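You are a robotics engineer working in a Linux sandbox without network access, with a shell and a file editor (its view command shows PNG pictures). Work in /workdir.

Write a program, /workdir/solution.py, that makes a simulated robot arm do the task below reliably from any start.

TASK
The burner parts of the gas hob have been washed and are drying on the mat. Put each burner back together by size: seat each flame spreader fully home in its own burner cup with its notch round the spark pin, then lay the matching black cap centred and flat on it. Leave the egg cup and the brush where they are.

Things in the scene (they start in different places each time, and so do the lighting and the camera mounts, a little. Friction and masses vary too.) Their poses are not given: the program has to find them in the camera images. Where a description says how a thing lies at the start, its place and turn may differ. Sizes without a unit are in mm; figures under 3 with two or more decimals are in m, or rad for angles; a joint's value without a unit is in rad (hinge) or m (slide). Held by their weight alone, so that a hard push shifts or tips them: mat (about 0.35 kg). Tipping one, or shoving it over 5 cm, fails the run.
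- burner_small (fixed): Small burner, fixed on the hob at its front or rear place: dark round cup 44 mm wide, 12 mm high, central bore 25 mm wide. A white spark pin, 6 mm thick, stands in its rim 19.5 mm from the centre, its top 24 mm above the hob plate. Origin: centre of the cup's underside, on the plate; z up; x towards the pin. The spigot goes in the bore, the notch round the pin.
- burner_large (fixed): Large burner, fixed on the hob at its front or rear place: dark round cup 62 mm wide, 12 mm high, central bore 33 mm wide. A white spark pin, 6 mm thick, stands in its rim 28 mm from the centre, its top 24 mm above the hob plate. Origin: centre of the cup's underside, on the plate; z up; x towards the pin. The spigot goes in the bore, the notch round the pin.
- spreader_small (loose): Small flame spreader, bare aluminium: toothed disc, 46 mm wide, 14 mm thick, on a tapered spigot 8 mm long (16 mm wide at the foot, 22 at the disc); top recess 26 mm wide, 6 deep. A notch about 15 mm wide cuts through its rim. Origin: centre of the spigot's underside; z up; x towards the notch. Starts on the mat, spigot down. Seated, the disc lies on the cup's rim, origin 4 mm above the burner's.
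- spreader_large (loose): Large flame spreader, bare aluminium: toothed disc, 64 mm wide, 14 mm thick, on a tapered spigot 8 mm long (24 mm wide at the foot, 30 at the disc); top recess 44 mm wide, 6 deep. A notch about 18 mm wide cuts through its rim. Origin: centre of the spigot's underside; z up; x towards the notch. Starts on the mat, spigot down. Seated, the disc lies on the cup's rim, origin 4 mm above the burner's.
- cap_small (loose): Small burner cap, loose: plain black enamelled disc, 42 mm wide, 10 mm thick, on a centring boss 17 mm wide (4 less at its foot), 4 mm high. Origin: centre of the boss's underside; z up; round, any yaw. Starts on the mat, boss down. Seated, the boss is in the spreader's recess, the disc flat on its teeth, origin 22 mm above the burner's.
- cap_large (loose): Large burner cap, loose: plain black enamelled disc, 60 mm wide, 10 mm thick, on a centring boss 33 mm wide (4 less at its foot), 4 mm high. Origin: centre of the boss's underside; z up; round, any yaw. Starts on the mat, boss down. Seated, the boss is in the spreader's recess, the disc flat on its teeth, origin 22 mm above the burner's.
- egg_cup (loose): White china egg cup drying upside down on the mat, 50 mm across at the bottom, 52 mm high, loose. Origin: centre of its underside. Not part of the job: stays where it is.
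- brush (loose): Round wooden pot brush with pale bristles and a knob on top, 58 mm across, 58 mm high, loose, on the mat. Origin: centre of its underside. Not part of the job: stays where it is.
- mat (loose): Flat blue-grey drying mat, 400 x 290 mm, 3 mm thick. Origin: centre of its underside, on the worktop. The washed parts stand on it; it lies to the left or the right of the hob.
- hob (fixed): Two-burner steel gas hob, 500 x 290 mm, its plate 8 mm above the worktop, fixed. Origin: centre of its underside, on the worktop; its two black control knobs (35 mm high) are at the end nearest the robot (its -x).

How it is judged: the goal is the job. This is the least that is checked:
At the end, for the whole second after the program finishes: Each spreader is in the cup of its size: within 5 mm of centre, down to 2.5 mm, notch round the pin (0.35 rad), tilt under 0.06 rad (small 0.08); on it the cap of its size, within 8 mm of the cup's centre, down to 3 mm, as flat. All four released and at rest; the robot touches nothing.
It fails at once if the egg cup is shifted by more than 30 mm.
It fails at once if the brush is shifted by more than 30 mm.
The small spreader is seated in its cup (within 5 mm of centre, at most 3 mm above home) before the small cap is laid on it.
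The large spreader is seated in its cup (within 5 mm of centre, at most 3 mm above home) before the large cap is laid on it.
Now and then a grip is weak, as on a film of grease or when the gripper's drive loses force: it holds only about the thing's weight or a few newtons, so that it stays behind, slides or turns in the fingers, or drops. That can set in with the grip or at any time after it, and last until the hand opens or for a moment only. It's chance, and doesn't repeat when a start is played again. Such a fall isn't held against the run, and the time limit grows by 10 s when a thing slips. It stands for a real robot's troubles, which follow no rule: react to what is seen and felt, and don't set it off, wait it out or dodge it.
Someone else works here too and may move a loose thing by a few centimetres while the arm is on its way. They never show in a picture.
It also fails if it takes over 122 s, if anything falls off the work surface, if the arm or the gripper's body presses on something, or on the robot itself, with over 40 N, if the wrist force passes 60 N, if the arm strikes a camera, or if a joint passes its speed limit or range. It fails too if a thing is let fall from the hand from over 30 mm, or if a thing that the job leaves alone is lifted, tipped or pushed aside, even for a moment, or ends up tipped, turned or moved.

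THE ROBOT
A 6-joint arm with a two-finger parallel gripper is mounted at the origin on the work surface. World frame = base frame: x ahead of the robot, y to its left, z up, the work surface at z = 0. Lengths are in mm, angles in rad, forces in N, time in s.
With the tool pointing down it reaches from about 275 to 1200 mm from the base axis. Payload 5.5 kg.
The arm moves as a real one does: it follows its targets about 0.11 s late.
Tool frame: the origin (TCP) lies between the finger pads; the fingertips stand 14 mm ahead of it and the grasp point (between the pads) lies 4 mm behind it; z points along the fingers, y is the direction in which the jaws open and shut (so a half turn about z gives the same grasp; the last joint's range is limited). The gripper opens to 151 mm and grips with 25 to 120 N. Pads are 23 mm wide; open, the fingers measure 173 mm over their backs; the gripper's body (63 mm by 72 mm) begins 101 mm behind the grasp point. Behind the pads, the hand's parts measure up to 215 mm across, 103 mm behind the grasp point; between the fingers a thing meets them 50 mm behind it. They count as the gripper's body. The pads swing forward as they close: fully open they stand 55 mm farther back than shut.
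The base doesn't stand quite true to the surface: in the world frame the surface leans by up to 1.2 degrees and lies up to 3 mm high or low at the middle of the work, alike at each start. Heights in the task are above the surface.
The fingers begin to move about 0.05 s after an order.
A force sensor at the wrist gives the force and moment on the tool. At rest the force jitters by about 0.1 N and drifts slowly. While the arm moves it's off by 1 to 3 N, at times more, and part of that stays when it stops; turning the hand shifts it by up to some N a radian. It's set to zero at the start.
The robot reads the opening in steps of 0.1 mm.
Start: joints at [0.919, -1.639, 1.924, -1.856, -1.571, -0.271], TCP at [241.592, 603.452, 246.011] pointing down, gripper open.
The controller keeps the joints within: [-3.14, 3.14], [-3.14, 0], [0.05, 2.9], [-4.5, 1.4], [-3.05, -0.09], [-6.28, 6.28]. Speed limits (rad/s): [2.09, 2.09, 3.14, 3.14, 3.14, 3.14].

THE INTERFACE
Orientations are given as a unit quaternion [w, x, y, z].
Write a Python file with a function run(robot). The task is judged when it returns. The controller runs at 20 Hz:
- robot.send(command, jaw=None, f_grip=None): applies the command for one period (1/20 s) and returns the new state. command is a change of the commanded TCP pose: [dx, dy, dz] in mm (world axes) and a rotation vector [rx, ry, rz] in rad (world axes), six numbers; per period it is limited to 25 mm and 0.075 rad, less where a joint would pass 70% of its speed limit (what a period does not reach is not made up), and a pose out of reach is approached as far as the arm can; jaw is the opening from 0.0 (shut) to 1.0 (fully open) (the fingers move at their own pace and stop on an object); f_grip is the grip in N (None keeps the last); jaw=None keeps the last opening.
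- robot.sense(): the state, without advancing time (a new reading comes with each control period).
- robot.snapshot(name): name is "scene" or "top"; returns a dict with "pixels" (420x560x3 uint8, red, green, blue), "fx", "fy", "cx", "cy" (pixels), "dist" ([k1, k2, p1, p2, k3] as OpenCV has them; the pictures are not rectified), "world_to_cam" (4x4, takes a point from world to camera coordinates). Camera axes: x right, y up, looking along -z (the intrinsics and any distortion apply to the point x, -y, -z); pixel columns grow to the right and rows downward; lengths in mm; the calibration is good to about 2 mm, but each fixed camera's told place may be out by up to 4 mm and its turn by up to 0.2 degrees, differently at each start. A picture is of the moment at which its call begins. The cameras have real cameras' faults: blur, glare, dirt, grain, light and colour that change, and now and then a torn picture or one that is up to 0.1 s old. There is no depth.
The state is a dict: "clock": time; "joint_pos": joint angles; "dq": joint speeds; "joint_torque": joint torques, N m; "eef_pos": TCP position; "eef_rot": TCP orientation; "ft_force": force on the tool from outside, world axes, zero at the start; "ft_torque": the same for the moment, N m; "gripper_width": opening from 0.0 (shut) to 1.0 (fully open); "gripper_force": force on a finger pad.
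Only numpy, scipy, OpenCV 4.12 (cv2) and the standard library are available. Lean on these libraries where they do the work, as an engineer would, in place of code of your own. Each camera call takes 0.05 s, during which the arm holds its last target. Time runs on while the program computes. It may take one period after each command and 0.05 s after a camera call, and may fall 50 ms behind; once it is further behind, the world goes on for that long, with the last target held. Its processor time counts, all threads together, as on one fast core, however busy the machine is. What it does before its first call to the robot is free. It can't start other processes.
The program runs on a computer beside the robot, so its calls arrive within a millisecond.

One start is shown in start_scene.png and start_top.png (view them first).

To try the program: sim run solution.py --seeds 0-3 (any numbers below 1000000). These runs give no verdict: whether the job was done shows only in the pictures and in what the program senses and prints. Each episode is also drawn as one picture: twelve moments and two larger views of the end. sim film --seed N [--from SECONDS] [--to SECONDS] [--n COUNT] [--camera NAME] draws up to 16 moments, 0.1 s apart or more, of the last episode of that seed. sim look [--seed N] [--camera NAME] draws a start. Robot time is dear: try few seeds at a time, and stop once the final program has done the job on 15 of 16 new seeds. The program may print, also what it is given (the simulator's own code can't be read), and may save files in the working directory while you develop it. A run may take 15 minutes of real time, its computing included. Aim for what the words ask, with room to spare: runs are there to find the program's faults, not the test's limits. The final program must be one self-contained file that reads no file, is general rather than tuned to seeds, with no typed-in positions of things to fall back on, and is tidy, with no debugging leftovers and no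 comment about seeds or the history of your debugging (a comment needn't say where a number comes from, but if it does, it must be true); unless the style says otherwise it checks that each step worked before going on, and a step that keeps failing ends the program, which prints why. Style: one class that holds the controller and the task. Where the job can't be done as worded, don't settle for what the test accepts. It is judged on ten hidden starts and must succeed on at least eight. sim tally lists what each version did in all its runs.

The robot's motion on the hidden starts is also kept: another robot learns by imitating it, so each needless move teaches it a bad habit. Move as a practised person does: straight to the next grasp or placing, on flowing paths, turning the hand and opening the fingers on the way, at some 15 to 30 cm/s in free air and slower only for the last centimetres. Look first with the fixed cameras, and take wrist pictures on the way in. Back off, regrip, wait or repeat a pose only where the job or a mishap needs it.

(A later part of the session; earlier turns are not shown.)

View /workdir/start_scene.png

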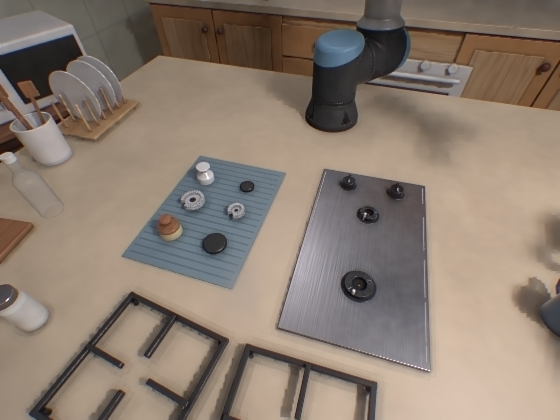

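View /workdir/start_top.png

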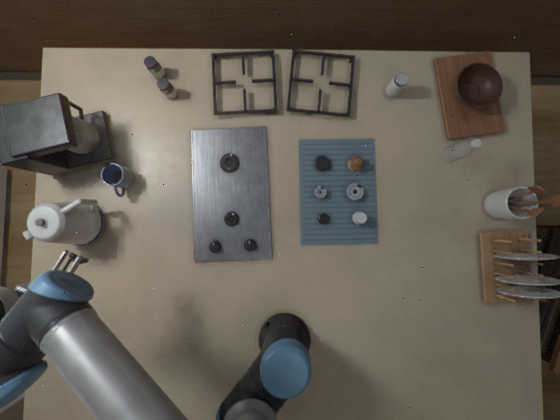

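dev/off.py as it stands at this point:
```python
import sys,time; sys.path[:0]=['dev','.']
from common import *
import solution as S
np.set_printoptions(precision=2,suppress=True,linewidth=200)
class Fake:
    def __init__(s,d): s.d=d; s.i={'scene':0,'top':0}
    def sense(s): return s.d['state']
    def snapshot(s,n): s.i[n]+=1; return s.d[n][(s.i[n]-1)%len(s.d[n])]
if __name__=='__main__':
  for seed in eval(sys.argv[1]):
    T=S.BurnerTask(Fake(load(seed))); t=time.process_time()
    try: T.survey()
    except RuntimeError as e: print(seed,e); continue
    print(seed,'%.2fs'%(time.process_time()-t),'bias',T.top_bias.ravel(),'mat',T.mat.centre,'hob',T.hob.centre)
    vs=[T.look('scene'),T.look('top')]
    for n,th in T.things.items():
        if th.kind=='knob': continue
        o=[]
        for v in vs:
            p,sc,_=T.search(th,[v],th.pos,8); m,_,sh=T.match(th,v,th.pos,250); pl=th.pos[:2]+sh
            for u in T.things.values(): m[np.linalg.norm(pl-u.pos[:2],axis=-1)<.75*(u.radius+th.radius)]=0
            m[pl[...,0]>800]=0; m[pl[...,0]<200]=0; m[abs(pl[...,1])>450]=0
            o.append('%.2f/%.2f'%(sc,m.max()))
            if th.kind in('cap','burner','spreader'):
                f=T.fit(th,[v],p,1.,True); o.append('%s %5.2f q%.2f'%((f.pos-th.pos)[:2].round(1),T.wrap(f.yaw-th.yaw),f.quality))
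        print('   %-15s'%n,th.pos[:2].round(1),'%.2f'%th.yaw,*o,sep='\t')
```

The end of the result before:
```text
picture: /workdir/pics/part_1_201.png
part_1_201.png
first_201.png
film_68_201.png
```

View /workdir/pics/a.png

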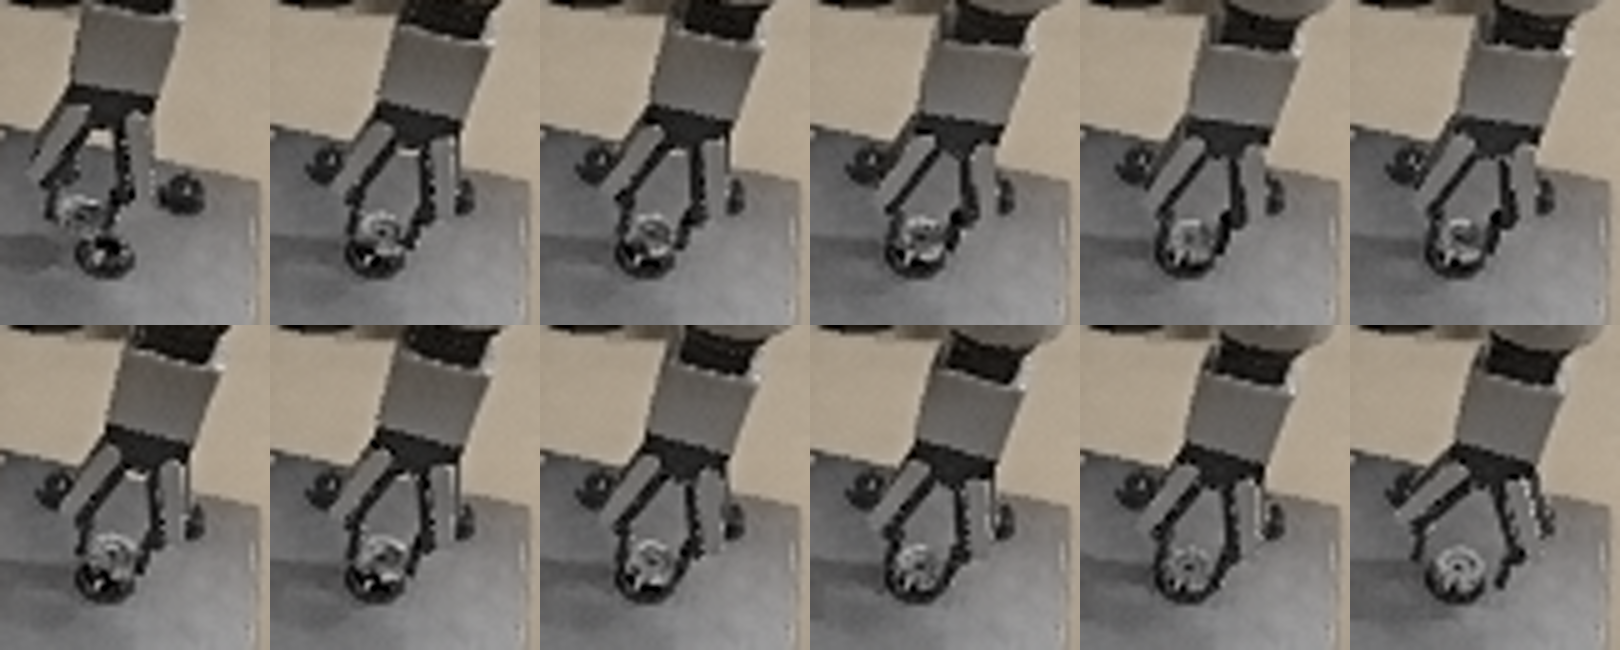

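```bash
cd /workdir && cat dev/hov.py; cat > dev/yaws.py <<'EOF'
from off import *
import copy
rng=np.random.default_rng(0); tiles=[]
for seed in (0,1,2,3,4,5,6,7,8,9,10,11,201):
    log,end=pickle.load(open(f'data/r{seed}.pkl','rb')); sn=[l[1] for l in log if l[0]=='snap']
    F=Fake(dict(state=log[0][1],scene=sn[:3],top=sn[3:6])); T=S.BurnerTask(F); T.survey(); n=0; jaw=1
    for l in log:
        if l[0]=='snap':
            n+=1
            if n>6 and l[2]=='scene' and jaw==0:
                for p in T.parts[:2]:
                    if abs(T.width-2*p.radius)<1.6 and np.linalg.norm(T.hand[:2]-T.seat_of(p)[:2])<15:
                        notch=T.burner_of(p).yaw; exp=T.seat_of(p)+[0,0,T.hand[2]-(T.taken[2]+T.seat_of(p)[2]-3)]
                        ys=[];ps=[]
                        for k in range(12):
                            sh=dict(l[1]); 
                            if k: sh['pixels']=np.clip(sh['pixels']+rng.normal(0,4,sh['pixels'].shape),0,255).astype(np.uint8)
                            F.d['scene']=[sh]; v=T.look()
                            f,_,iv=T.search(p,[v],exp,12); s=T.fit(p,[v],f,notch,any_turn=True); ys.append(T.wrap(s.yaw-notch)); ps.append(s.pos[:2])
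                        pred=T.wrap(p.yaw+T.hand[3]-T.taken[3]-notch)
                        print(seed,p.name,'pred %.2f seen %.2f'%(pred,ys[0]),'noisy %.2f..%.2f'%(min(ys),max(ys)),'pos sd',np.std(ps,0),'q %.2f iv %.2f'%(s.quality,iv),'notch vs cam %.2f'%T.wrap(notch-T.facing(exp)))
        else:
            T.state=l[1]; T.hand=T.read_pose(T.hand[3]); T.recent.append(T.hand)
            if l[0]=='send':
                if l[3]==0 and jaw>0: cnt=0
                jaw=l[3]
                if jaw==0:
                    cnt+=1
                    if cnt==5: T.taken=T.hand
EOF
python dev/yaws.py
```

```text
from off import *
import glob,re
DY=float(sys.argv[2]) if len(sys.argv)>2 else 0
def cases(seed):
    log,end=pickle.load(open(f'data/r{seed}.pkl','rb'))
    sn=[l[1] for l in log if l[0]=='snap']
    F=Fake(dict(state=log[0][1],scene=sn[:3],top=sn[3:6])); T=S.BurnerTask(F); T.survey(); out=[]; hist=[]
    def setstate(h):
        for s in h[-3:]: T.state=s; T.hand=T.read_pose(T.hand[3]); T.recent.append(T.hand)
    def viewat(h,snap):
        setstate(h); F.d['scene']=[snap]; return T.look()
    ev=[]
    for l in log:
        if l[0]=='snap': ev.append(('snap',list(hist[-3:]),l[1],l[2]))
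        else: hist.append(l[1]); ev.append(('s',l[1],l[3] if l[0]=='send' else 1))
    for i,e in enumerate(ev):
        if e[0]=='snap' and e[1][-1]['gripper_force']>5:
            w=e[1][-1]['gripper_width']*151; name=min({'spreader_large':63.7,'spreader_small':45.7,'cap_large':58,'cap_small':40.5}.items(),key=lambda k:abs(k[1]-w))[0]
            j=next(k for k in range(i,len(ev)) if ev[k][0]=='s' and ev[k][2]>0); setstate([ev[j][1]]); fin=T.hand
            part=T.things[name]; seat=T.seat_of(part)
            if np.linalg.norm(fin[:2]-seat[:2])>15: continue
            aft=[x for x in ev[j:] if x[0]=='snap' and x[3]=='scene'][:2]; fs=[]
            for x in aft:
                v=viewat(x[1],x[2]); fs.append(T.fit(part,[v],seat,T.burner_of(part).yaw))
            if not fs: continue
            f=max(fs,key=lambda f:f.quality); v=viewat(e[1],e[2]); h=T.hand
            out.append(S.SimpleNamespace(seed=seed,T=T,name=name,part=part,view=v,hand=h,width=w,truth=f.pos+(h-fin)[:3],yaw=f.yaw+(h-fin)[3],after=f.pos-seat,raw=e[2],hist=e[1]))
    return out
if __name__=='__main__':
    ims=[]
    for seed in eval(sys.argv[1]):
        for c in cases(seed):
            T=c.T; e=np.r_[T.seat_of(c.part)[:2],c.truth[2]]; p,sc,iv=T.search(c.part,[c.view],e,12); f=T.fit(c.part,[c.view],p if c.part.notch else e,T.burner_of(c.part).yaw+DY,True)
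            print(seed,'%-15s w %.1f face %.2f'%(c.name,c.width,T.wrap(c.hand[3]-T.facing(c.part),np.pi)),'inview %.2f sc %.2f'%(iv,sc),'search',(p-c.truth)[:2],'fit',(f.pos-c.truth)[:2],'%.2f q %.2f'%(T.wrap(f.yaw-c.yaw),f.quality),'after',c.after[:2])
            u=T.project(c.view,c.truth+[0,0,15]); im=c.raw['pixels'][...,::-1].astype(np.float32); im=im*1.5; im[c.view.clear==0]+=(0,0,40)
            im=cv2.resize(cv2.getRectSubPix(np.clip(im,0,255).astype(np.uint8),(44,44),tuple(map(float,u))),None,fx=7,fy=7,interpolation=cv2.INTER_CUBIC)
            a=np.arange(0,6.3,.15)
            for q,col in ((c.truth,(0,255,0)),(f.pos,(255,0,255))):
                z,r=c.part.rings[0,:2]
                for x in (T.project(c.view,q+np.c_[r*np.cos(a),r*np.sin(a),a*0+z])-u+22)*7: cv2.circle(im,tuple(x.astype(int)),1,col,-1)
            cv2.putText(im,str(seed),(3,14),0,.5,(0,255,255)); ims.append(im)
    ims+=[ims[0]*0]*(-len(ims)%6); cv2.imwrite('pics/a.png',np.vstack([np.hstack(ims[i:i+6]) for i in range(0,len(ims),6)]))
0 large spreader pred -0.01 seen 0.04 noisy 0.04..0.04 pos sd [0.01 0.02] q 0.47 iv 0.87 notch vs cam 0.56
0 small spreader pred -0.00 seen 0.06 noisy 0.04..0.07 pos sd [0.05 0.03] q 0.45 iv 0.82 notch vs cam 0.50
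1 large spreader pred 0.04 seen -0.02 noisy -0.02..-0.01 pos sd [0.02 0.03] q 0.61 iv 0.88 notch vs cam -0.89
1 small spreader pred 0.00 seen 0.04 noisy 0.03..0.04 pos sd [0.01 0.03] q 0.57 iv 0.81 notch vs cam -0.93
2 large spreader pred -0.00 seen 0.03 noisy 0.02..0.03 pos sd [0.02 0.03] q 0.52 iv 0.86 notch vs cam 0.31
2 small spreader pred -0.04 seen -0.01 noisy -0.02..-0.01 pos sd [0.02 0.02] q 0.41 iv 0.77 notch vs cam -0.36
3 large spreader pred 0.01 seen 0.00 noisy -0.00..0.00 pos sd [0.03 0.03] q 0.49 iv 0.49 notch vs cam -0.94
3 small spreader pred 0.00 seen -0.05 noisy -0.05..-0.04 pos sd [0.04 0.05] q 0.56 iv 0.81 notch vs cam -0.58
4 large spreader pred -0.08 seen -0.06 noisy -0.06..-0.06 pos sd [0.03 0.03] q 0.46 iv 0.83 notch vs cam 0.60
4 small spreader pred 0.04 seen 0.01 noisy 0.01..0.01 pos sd [0.04 0.06] q 0.42 iv 0.87 notch vs cam 0.10
5 large spreader pred -0.00 seen 0.01 noisy 0.01..0.01 pos sd [0.01 0.02] q 0.57 iv 0.84 notch vs cam -0.93
5 small spreader pred -0.00 seen -0.03 noisy -0.03..-0.03 pos sd [0.03 0.03] q 0.57 iv 0.82 notch vs cam -0.63
6 large spreader pred -0.03 seen -0.02 noisy -0.02..-0.02 pos sd [0.03 0.03] q 0.52 iv 0.85 notch vs cam -0.48
6 small spreader pred 0.00 seen 0.04 noisy 0.04..0.05 pos sd [0.05 0.04] q 0.49 iv 0.85 notch vs cam -0.06
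7 large spreader pred 0.00 seen 0.02 noisy 0.01..0.02 pos sd [0.04 0.02] q 0.48 iv 0.86 notch vs cam -0.32
7 small spreader pred -0.09 seen -0.02 noisy -0.03..-0.02 pos sd [0.05 0.07] q 0.50 iv 0.80 notch vs cam -0.80
8 large spreader pred -0.00 seen -0.00 noisy -0.01..0.00 pos sd [0.02 0.02] q 0.43 iv 0.91 notch vs cam 0.09
8 small spreader pred -0.00 seen 0.00 noisy -0.02..0.00 pos sd [0.05 0.12] q 0.52 iv 0.84 notch vs cam -0.07
9 large spreader pred 0.01 seen -0.01 noisy -0.01..-0.01 pos sd [0.01 0.02] q 0.45 iv 0.86 notch vs cam -0.23
9 small spreader pred -0.04 seen -0.04 noisy -0.05..-0.03 pos sd [0.03 0.03] q 0.49 iv 0.86 notch vs cam -0.27
10 large spreader pred -0.00 seen -0.02 noisy -0.03..-0.01 pos sd [0.03 0.03] q 0.62 iv 0.90 notch vs cam -0.27
10 small spreader pred 0.01 seen -0.01 noisy -0.02..-0.01 pos sd [0.03 0.03] q 0.44 iv 0.82 notch vs cam 0.21
11 large spreader pred -0.00 seen -0.02 noisy -0.02..-0.01 pos sd [0.03 0.04] q 0.59 iv 0.88 notch vs cam -0.63
11 small spreader pred -0.01 seen -0.00 noisy -0.01..0.00 pos sd [0.01 0.04] q 0.51 iv 0.70 notch vs cam -1.06
201 large spreader pred 0.00 seen -0.00 noisy -0.00..0.00 pos sd [0.02 0.02] q 0.49 iv 0.83 notch vs cam -0.28
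201 small spreader pred 0.00 seen 0.01 noisy 0.00..0.02 pos sd [0.04 0.06] q 0.53 iv 0.88 notch vs cam -0.24
```

```bash
cd /workdir && sim run solution.py --seeds 204-207 && cat > dev/endv.py <<'EOF'
import sys,cv2,glob,os,numpy as np
t=[]
for s in eval(sys.argv[1]):
    f=sorted(glob.glob(f'pics/film_*_{s}.png'),key=os.path.getmtime)[int(sys.argv[2]) if len(sys.argv)>2 else -1]
    im=cv2.imread(f)[675:,600:][90:430,60:560]; im=cv2.resize(im,None,fx=1.7,fy=1.7,interpolation=cv2.INTER_CUBIC)
    cv2.putText(im,str(s),(5,25),0,.9,(0,255,255),2); t.append(im)
t+=[t[0]*0]*(len(t)%2)
cv2.imwrite('pics/a.png',np.vstack([np.hstack(t[i:i+2]) for i in range(0,len(t),2)]))
EOF
python dev/endv.py "[200,201,202,203]" 0 && cp pics/a.png pics/b.png && python dev/endv.py "[204,205,206,207]"
```

View /workdir/pics/b.png

View /workdir/pics/a.png

```text
seed 204: ran (29.66 s, 0.46 s of it while the program computed)
  peaks (forces smoothed over 0.04 s; joint_speed as a share of its limit): {'wrist_N': 7.92, 'joint_speed': 0.42}
  printed:
    Both burners are back together.
seed 205: ran (28.06 s, 0.46 s of it while the program computed)
  peaks (forces smoothed over 0.04 s; joint_speed as a share of its limit): {'wrist_N': 12.88, 'joint_speed': 0.52}
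  printed:
    Both burners are back together.
seed 206: ran (28.02 s, 0.37 s of it while the program computed)
  peaks (forces smoothed over 0.04 s; joint_speed as a share of its limit): {'wrist_N': 7.65, 'joint_speed': 0.37}
  printed:
    Both burners are back together.
seed 207: ran (28.92 s, 0.53 s of it while the program computed)
  peaks (forces smoothed over 0.04 s; joint_speed as a share of its limit): {'wrist_N': 7.54, 'joint_speed': 0.36}
  printed:
    Both burners are back together.
seed 204 drawn, picture: /workdir/pics/film_72_204.png
seed 205 drawn, picture: /workdir/pics/film_72_205.png
seed 206 drawn, picture: /workdir/pics/film_72_206.png
seed 207 drawn, picture: /workdir/pics/film_72_207.png
4 run
```

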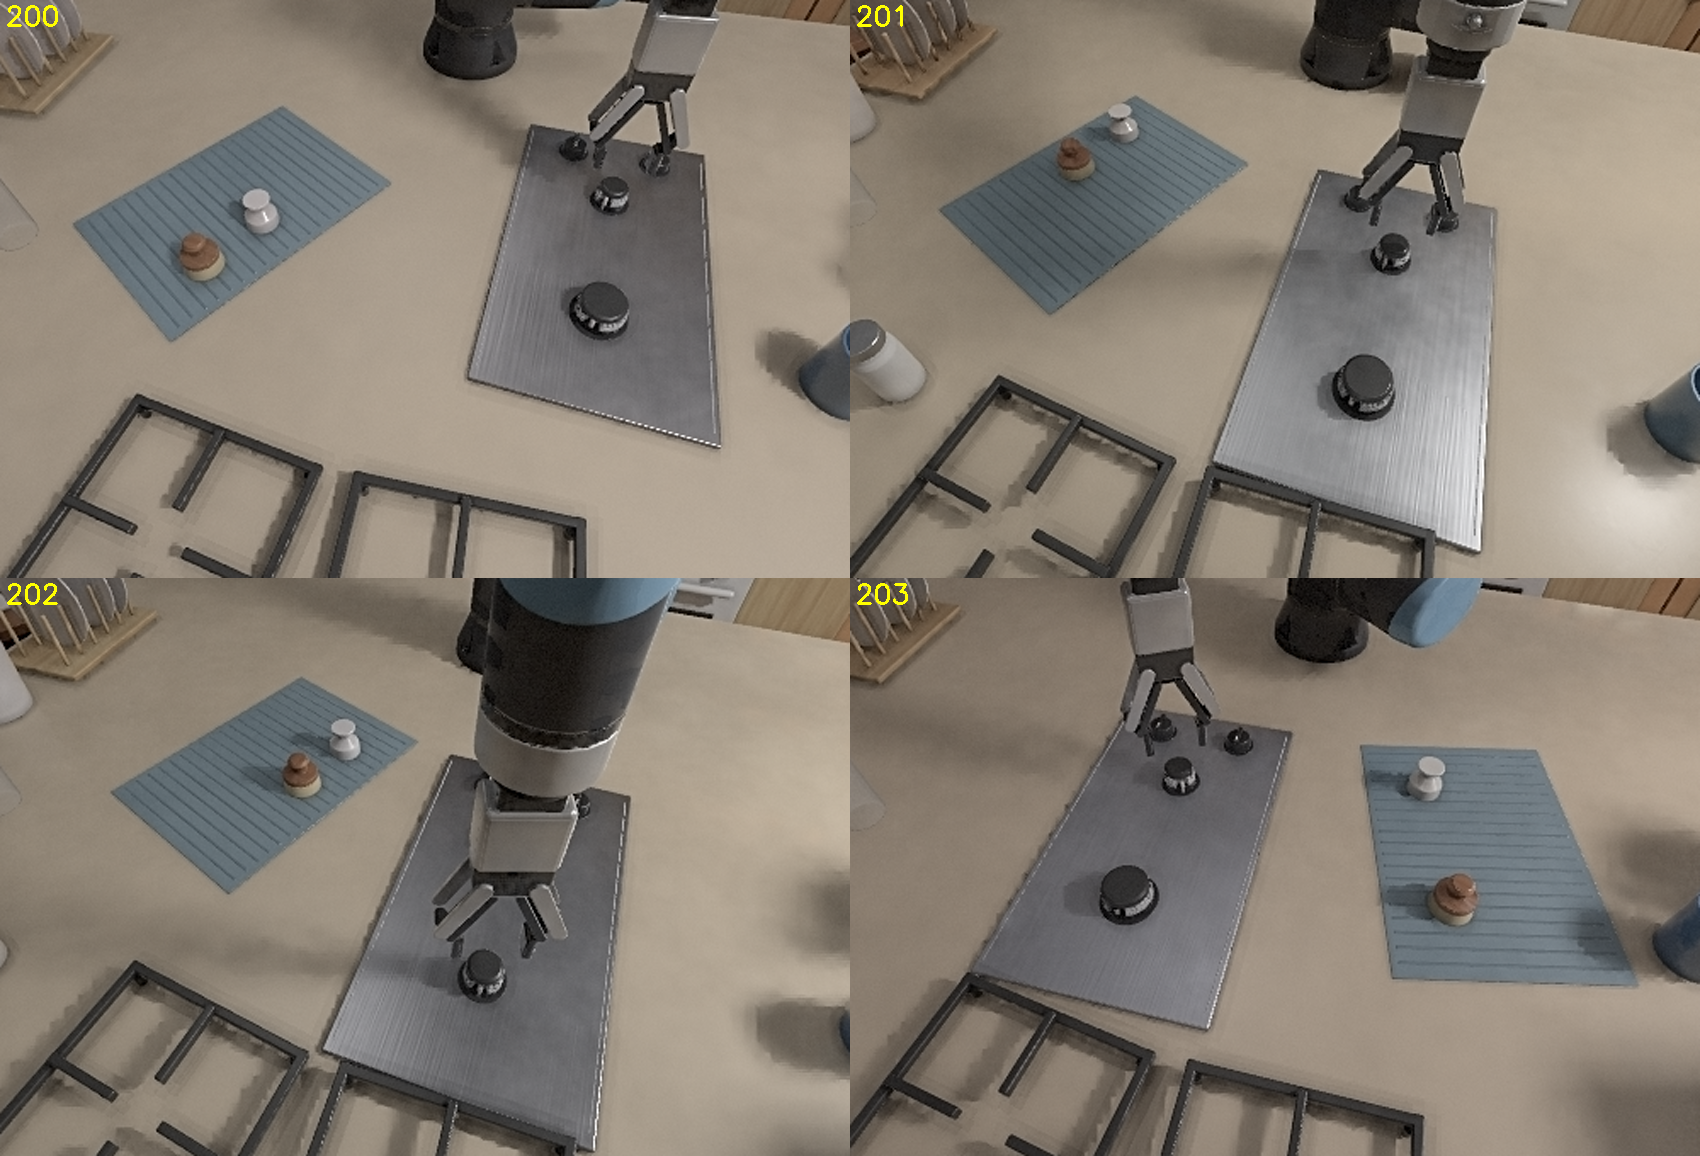

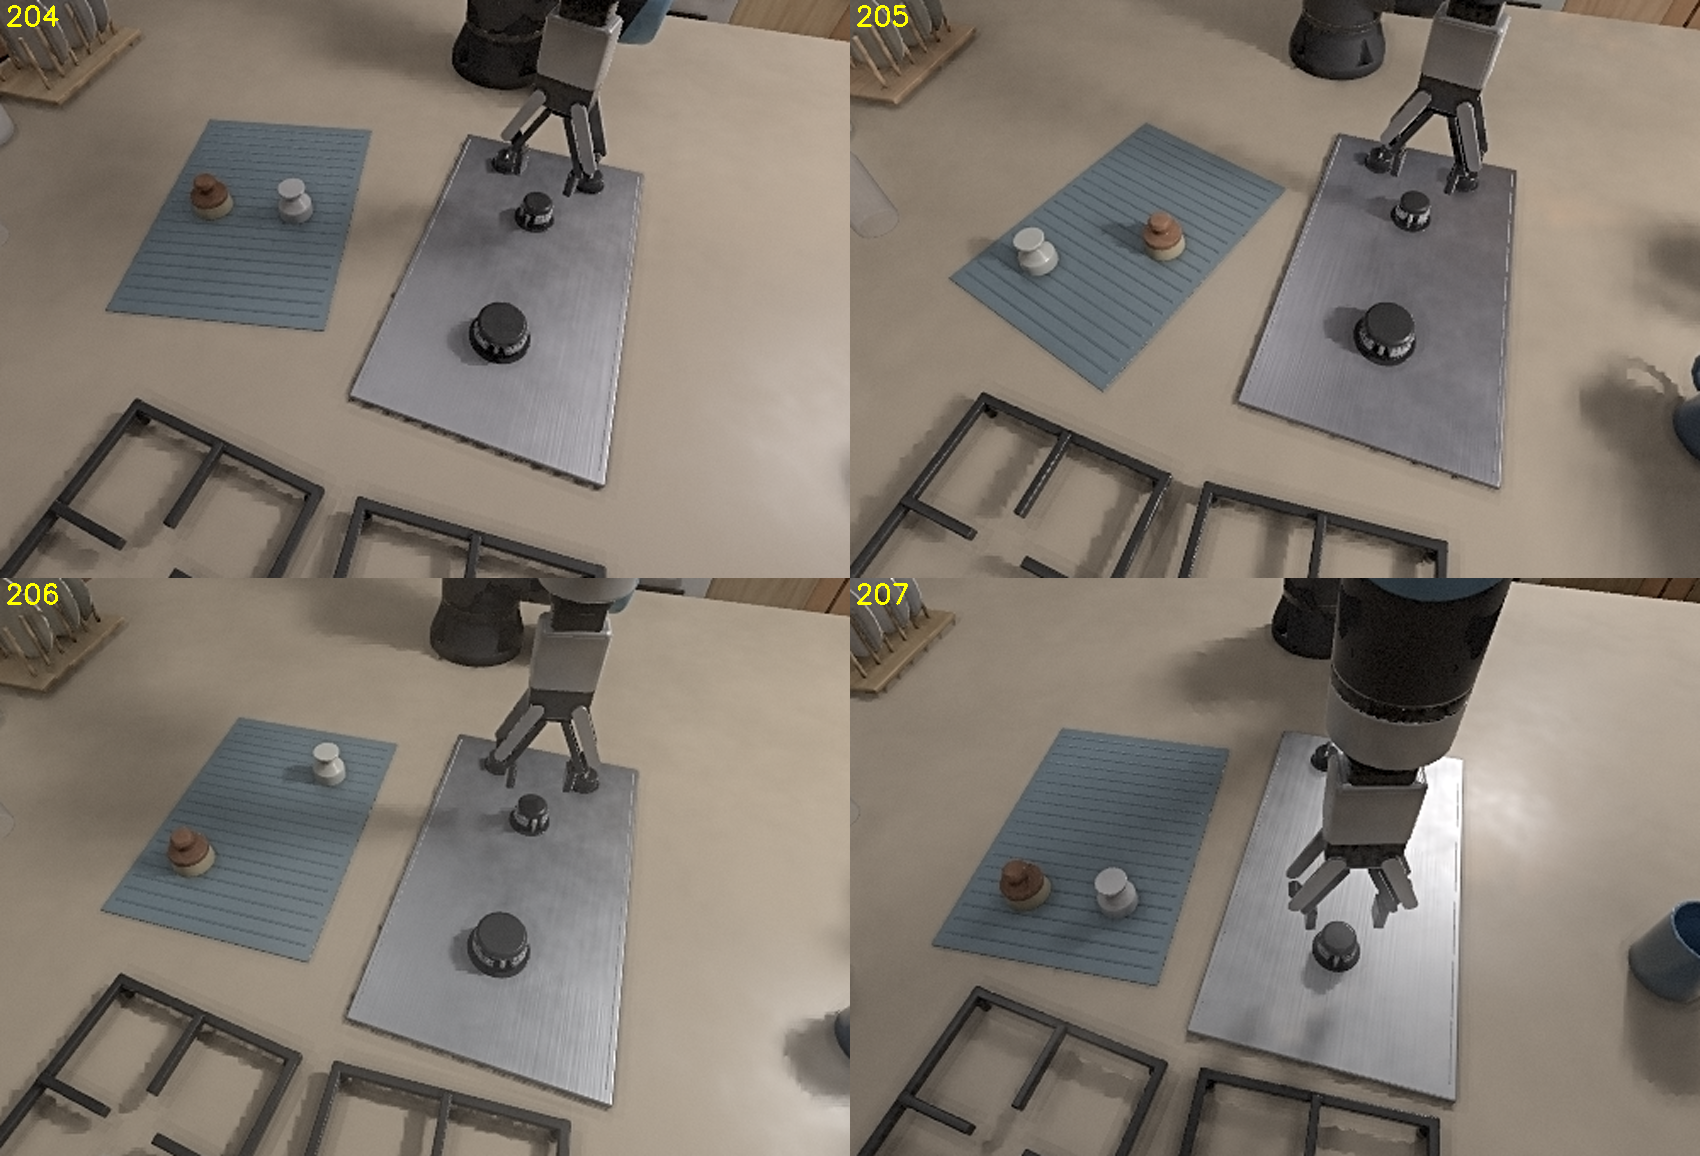

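```bash
cd /workdir && sim run solution.py --seeds 208-211 && python dev/endv.py "[208,209,210,211]"; sim film --seed 202 --from 26 --to 28 --n 2 --camera scene; sim film --seed 207 --from 23.5 --to 25 --n 2 --camera scene
```

View /workdir/pics/a.png

```text
seed 208: ran (31.2 s, 1.05 s of it while the program computed)
  peaks (forces smoothed over 0.04 s; joint_speed as a share of its limit): {'wrist_N': 6.99, 'joint_speed': 0.59}
  printed:
    Both burners are back together.
seed 209: ran (28.54 s, 0.64 s of it while the program computed)
  peaks (forces smoothed over 0.04 s; joint_speed as a share of its limit): {'wrist_N': 9.15, 'joint_speed': 0.31}
  printed:
    10.4 s: small spreader: it slipped
    Both burners are back together.
seed 210: ran (37.69 s, 0.74 s of it while the program computed)
  peaks (forces smoothed over 0.04 s; joint_speed as a share of its limit): {'wrist_N': 16.77, 'joint_speed': 0.51}
  printed:
    4.0 s: large spreader: it slipped
    28.9 s: small cap: it slipped
    Both burners are back together.
seed 211: ran (26.73 s, 0.53 s of it while the program computed)
  peaks (forces smoothed over 0.04 s; joint_speed as a share of its limit): {'wrist_N': 10.58, 'joint_speed': 0.47}
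  printed:
    Both burners are back together.
seed 208 drawn, picture: /workdir/pics/film_76_208.png
seed 209 drawn, picture: /workdir/pics/film_76_209.png
seed 210 drawn, picture: /workdir/pics/film_76_210.png
seed 211 drawn, picture: /workdir/pics/film_76_211.png
4 run
picture: /workdir/pics/part_2_202.png
picture: /workdir/pics/part_3_207.png
```

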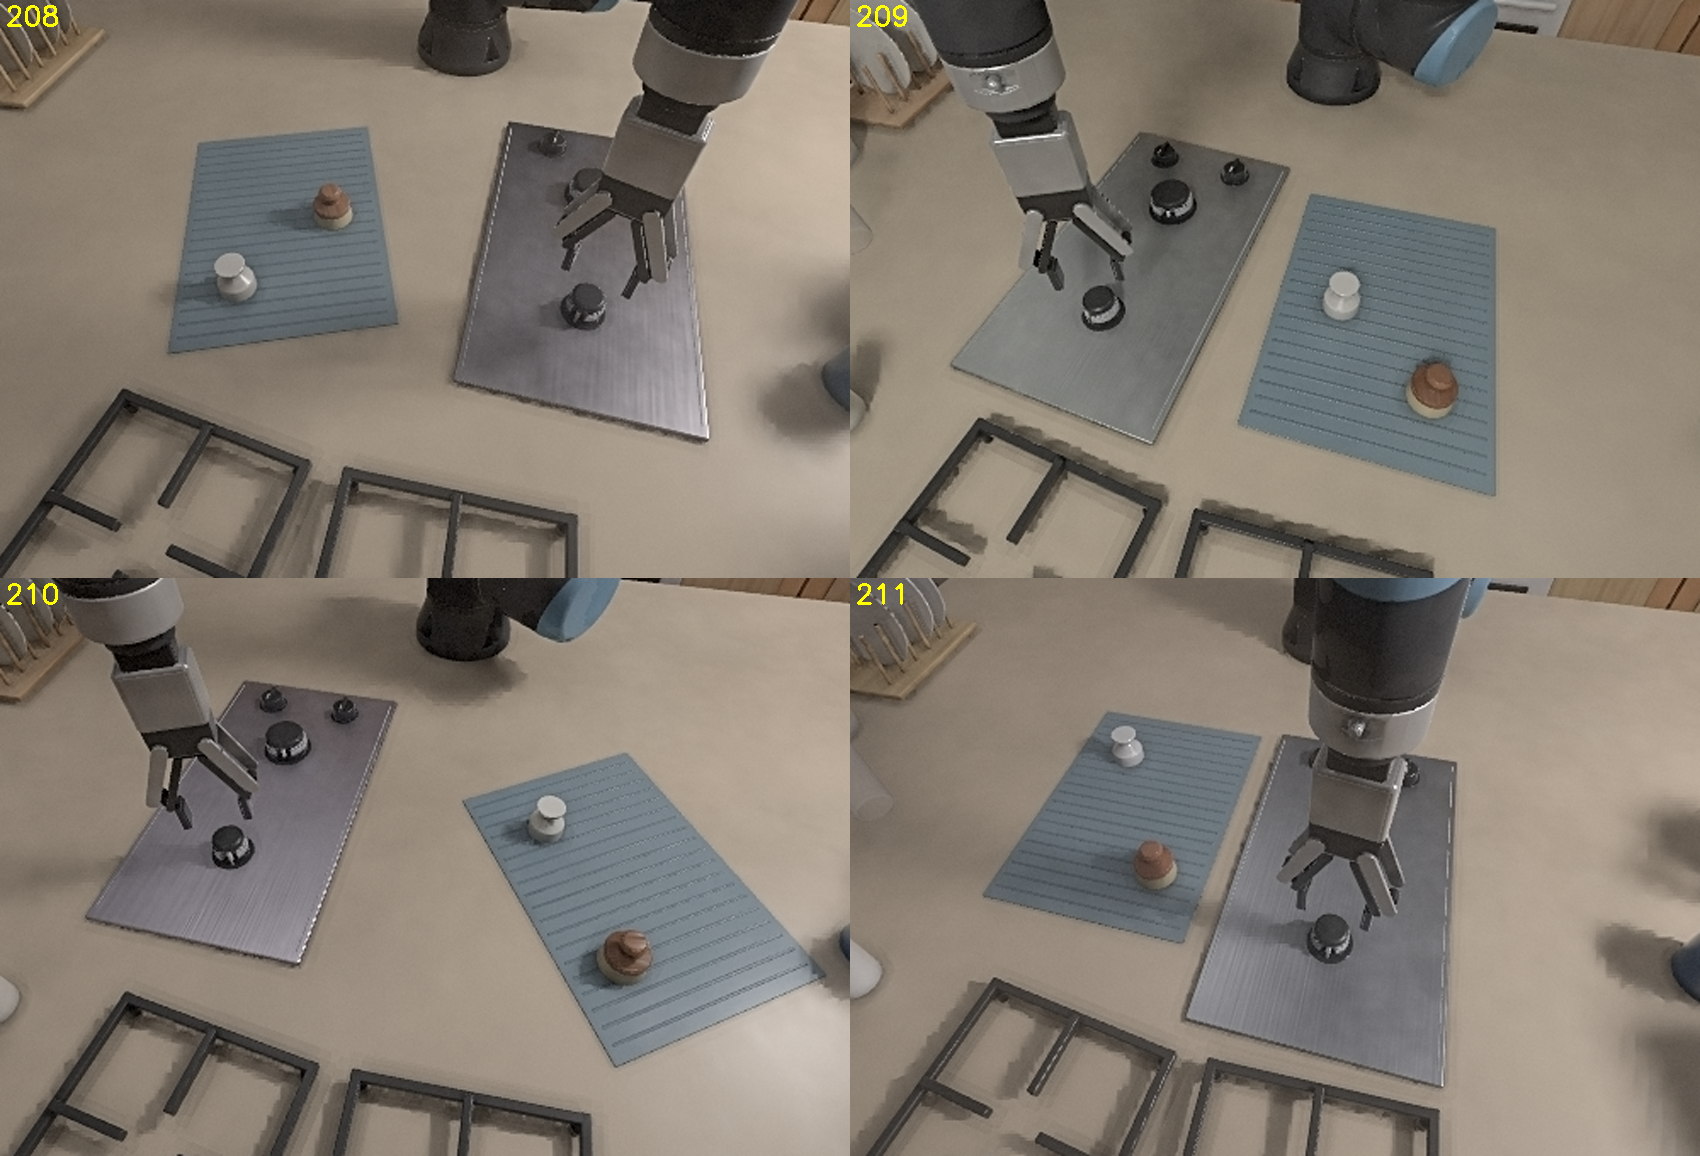

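```bash
cd /workdir && sim run solution.py --seeds 212-215 && python dev/endv.py "[212,213,214,215]"; sim film --seed 208 --from 25 --to 26.5 --n 2 --camera scene; sim film --seed 211 --from 21 --to 22.5 --n 2 --camera scene; sim film --seed 210 --from 27.5 --to 35 --n 16 --camera scene; python -c "
import cv2;print(cv2.imread('pics/part_2_202.png').shape)"; sim tally
```

View /workdir/pics/a.png

```text
seed 212: ran (31.49 s, 0.69 s of it while the program computed)
  peaks (forces smoothed over 0.04 s; joint_speed as a share of its limit): {'wrist_N': 7.4, 'joint_speed': 0.28}
  printed:
    Both burners are back together.
seed 213: ran (26.57 s, 0.38 s of it while the program computed)
  peaks (forces smoothed over 0.04 s; joint_speed as a share of its limit): {'wrist_N': 7.22, 'joint_speed': 0.3}
  printed:
    Both burners are back together.
seed 214: ran (34.51 s, 0.66 s of it while the program computed)
  peaks (forces smoothed over 0.04 s; joint_speed as a share of its limit): {'wrist_N': 7.56, 'joint_speed': 0.58}
  printed:
    24.6 s: small cap: it slipped
    27.2 s: small cap: it slipped
    Both burners are back together.
seed 215: ran (30.71 s, 0.56 s of it while the program computed)
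  peaks (forces smoothed over 0.04 s; joint_speed as a share of its limit): {'wrist_N': 7.84, 'joint_speed': 0.41}
  printed:
    Both burners are back together.
seed 212 drawn, picture: /workdir/pics/film_80_212.png
seed 213 drawn, picture: /workdir/pics/film_80_213.png
seed 214 drawn, picture: /workdir/pics/film_80_214.png
seed 215 drawn, picture: /workdir/pics/film_80_215.png
4 run
picture: /workdir/pics/part_4_208.png
picture: /workdir/pics/part_5_211.png
picture: /workdir/pics/part_6_210.png
(450, 1200, 3)
version 1, dev/grab.py: 2 runs, on seeds 0-1; peak wrist force 0 N, highest fall 0 mm, largest shift of a thing to be left alone 0 mm
version 2, dev/grab.py: 10 runs, on seeds 2-11; peak wrist force 0 N, highest fall 0 mm, largest shift of a thing to be left alone 0 mm
version 3, dev/probe.py: 1 runs, on seeds 4; peak wrist force 56 N, highest fall 0 mm, largest shift of a thing to be left alone 0 mm
version 4, dev/rec.py: 13 runs, on seeds 0-11; peak wrist force 26 N, highest fall 32 mm, largest shift of a thing to be left alone 0 mm
version 5, dev/grab.py: 30 runs, on seeds 100-129; peak wrist force 0 N, highest fall 0 mm, largest shift of a thing to be left alone 0 mm
version 6, dev/inject.py: 4 runs, on seeds 100-103; peak wrist force 31 N, highest fall 11 mm, largest shift of a thing to be left alone 0 mm
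version 7, dev/inject2.py: 3 runs, on seeds 106,112,126; peak wrist force 18 N, highest fall 0 mm, largest shift of a thing to be left alone 0 mm
version 8, solution.py as it stands: 16 runs, on seeds 200-215; peak wrist force 18 N, highest fall 0 mm, largest shift of a thing to be left alone 0 mm
version 9, dev/recd.py: 1 runs, on seeds 201; peak wrist force 11 N, highest fall 0 mm, largest shift of a thing to be left alone 0 mm
```

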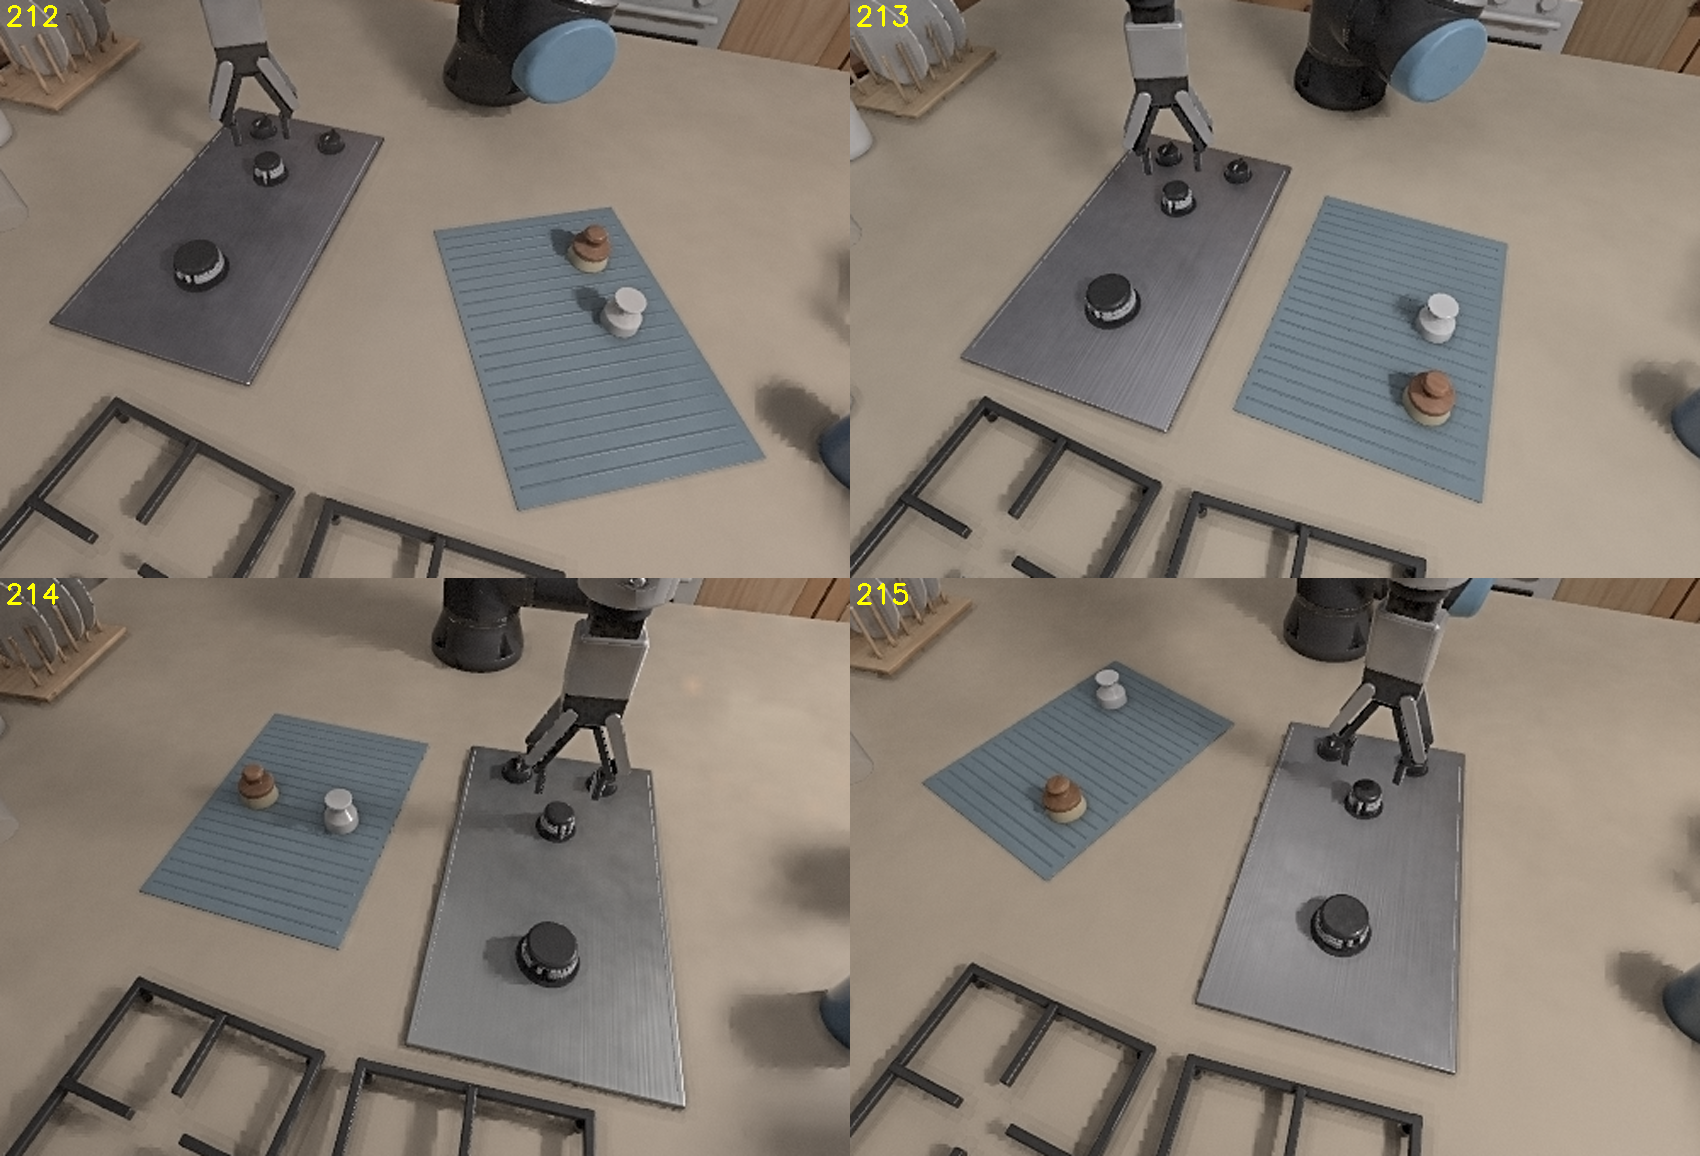

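```bash
cd /workdir && python - <<'EOF'
import cv2,numpy as np
t=[]
for f,s in (('part_2_202',202),('part_3_207',207),('part_4_208',208),('part_5_211',211)):
    im=cv2.imread(f'pics/{f}.png')[:, :600][90:430,60:560]; im=cv2.resize(im,None,fx=1.7,fy=1.7,interpolation=cv2.INTER_CUBIC)
    cv2.putText(im,str(s),(5,25),0,.9,(0,255,255),2); t.append(im)
cv2.imwrite('pics/b.png',np.vstack([np.hstack(t[:2]),np.hstack(t[2:])]))
EOF
sim film --seed 214 --from 23.7 --to 29.7 --n 16 --camera scene
```

View /workdir/pics/b.png

View /workdir/pics/part_6_210.png

View /workdir/pics/part_7_214.png

```text
picture: /workdir/pics/part_7_214.png
```

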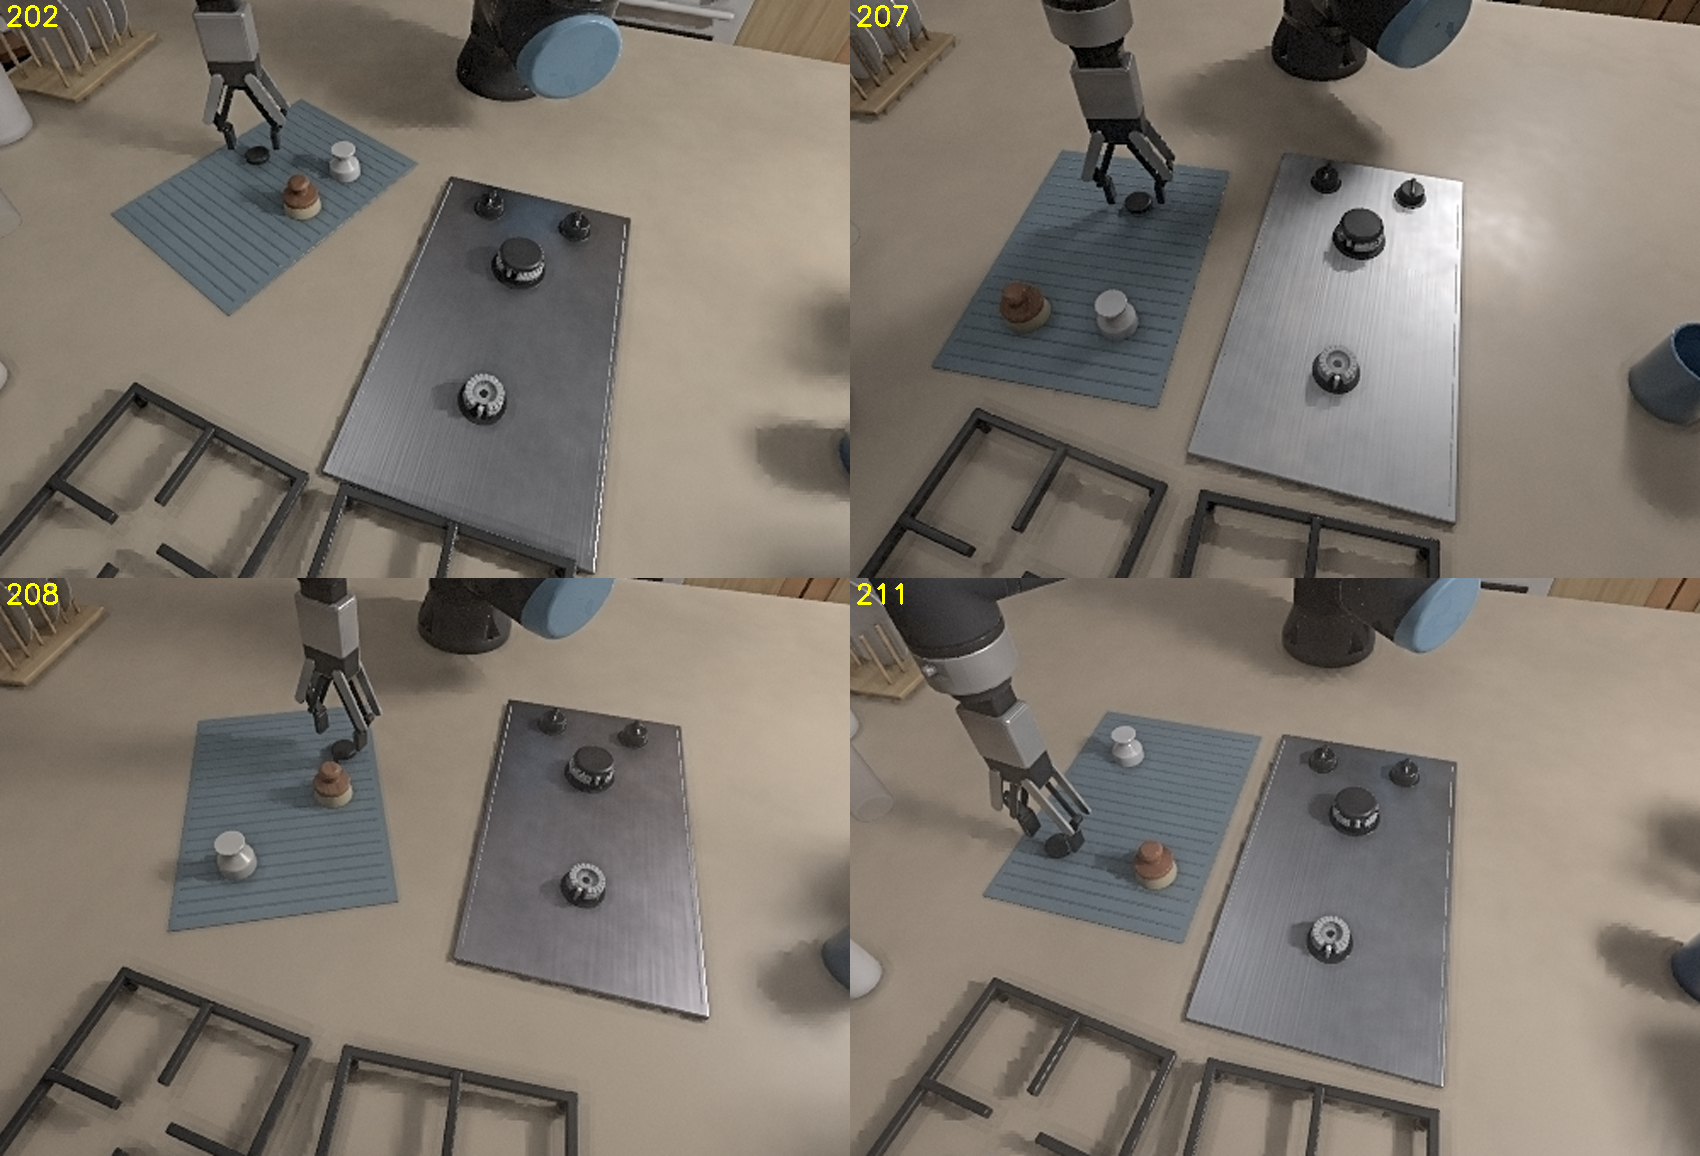

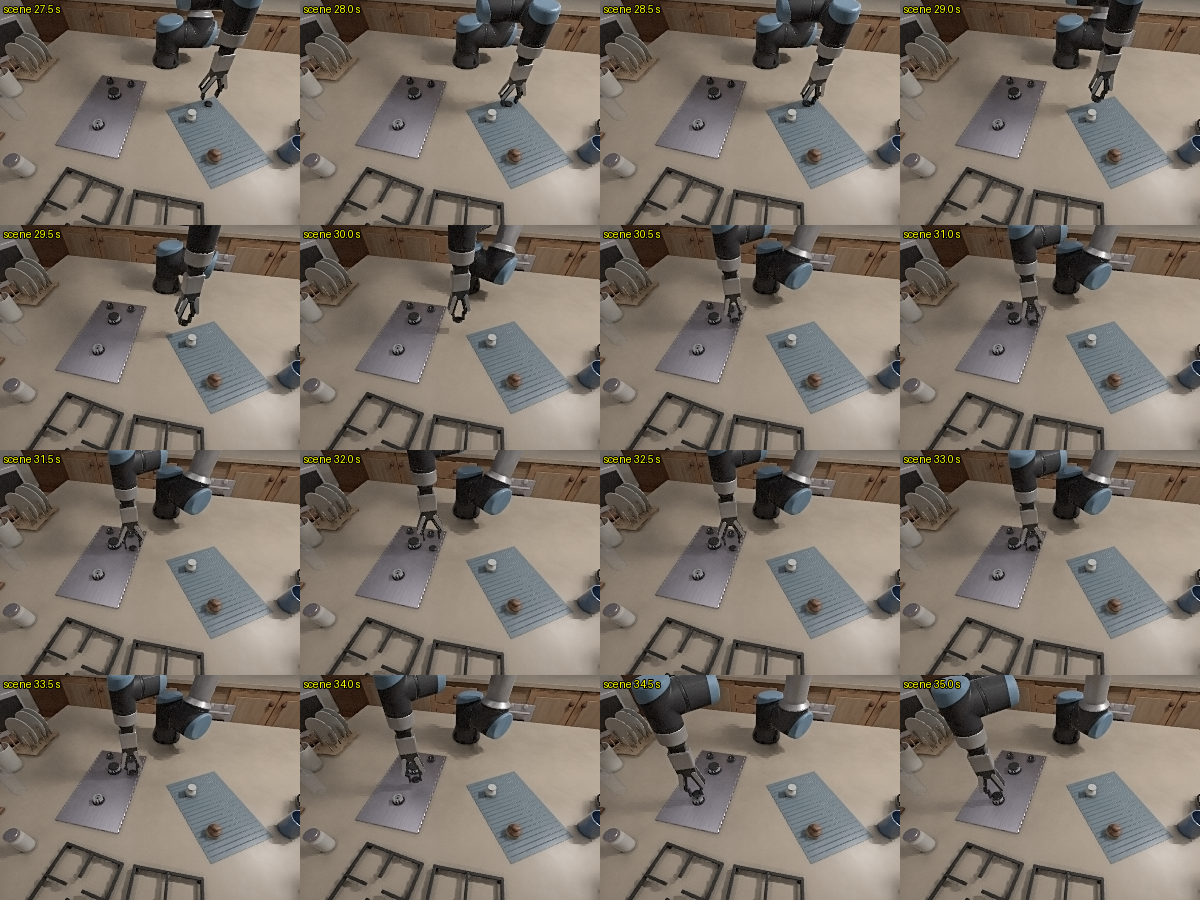

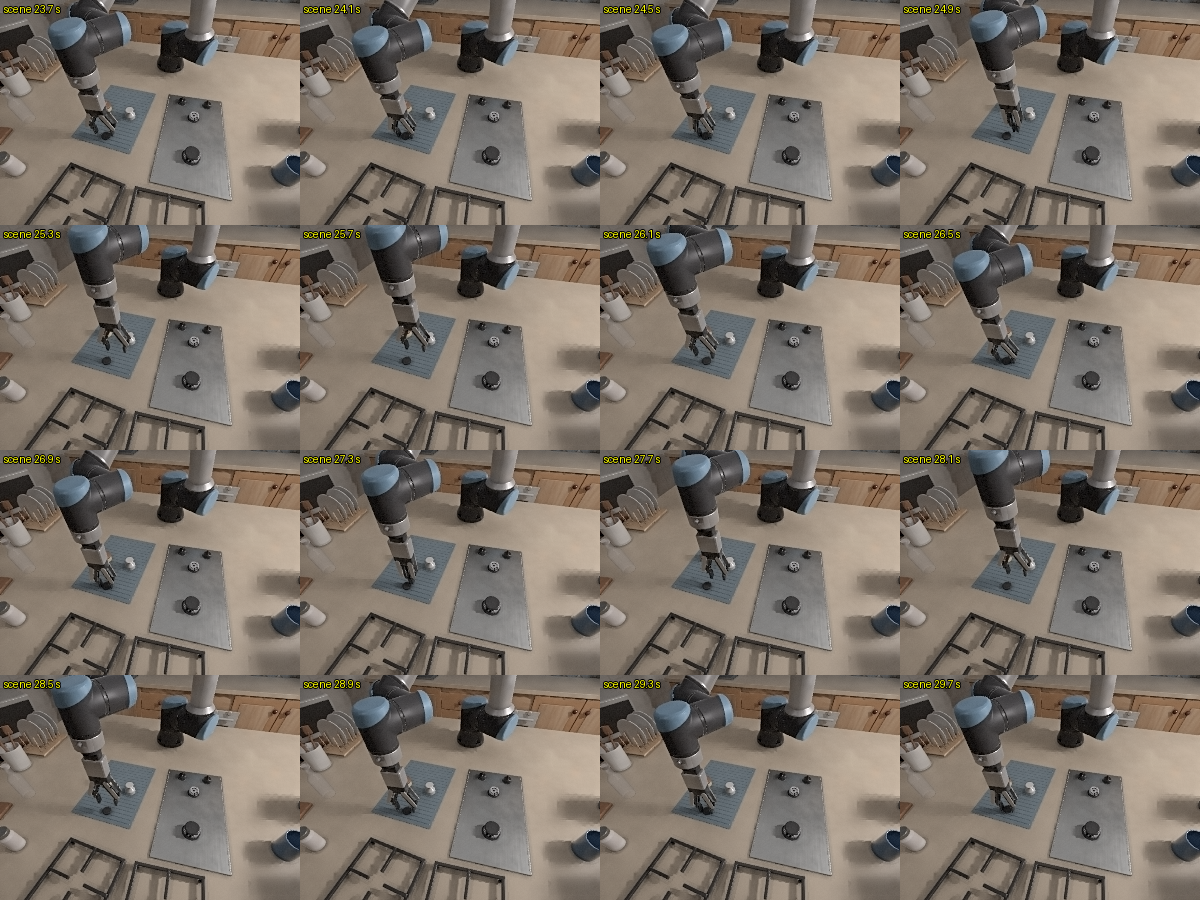

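```bash
cd /workdir && grep -n -i -E "seed|debug|todo|open\(|pickle" solution.py; grep -c "^class " solution.py; sim tally | grep "as it stands"
```

```text
1
version 8, solution.py as it stands: 16 runs, on seeds 200-215; peak wrist force 18 N, highest fall 0 mm, largest shift of a thing to be left alone 0 mm
```

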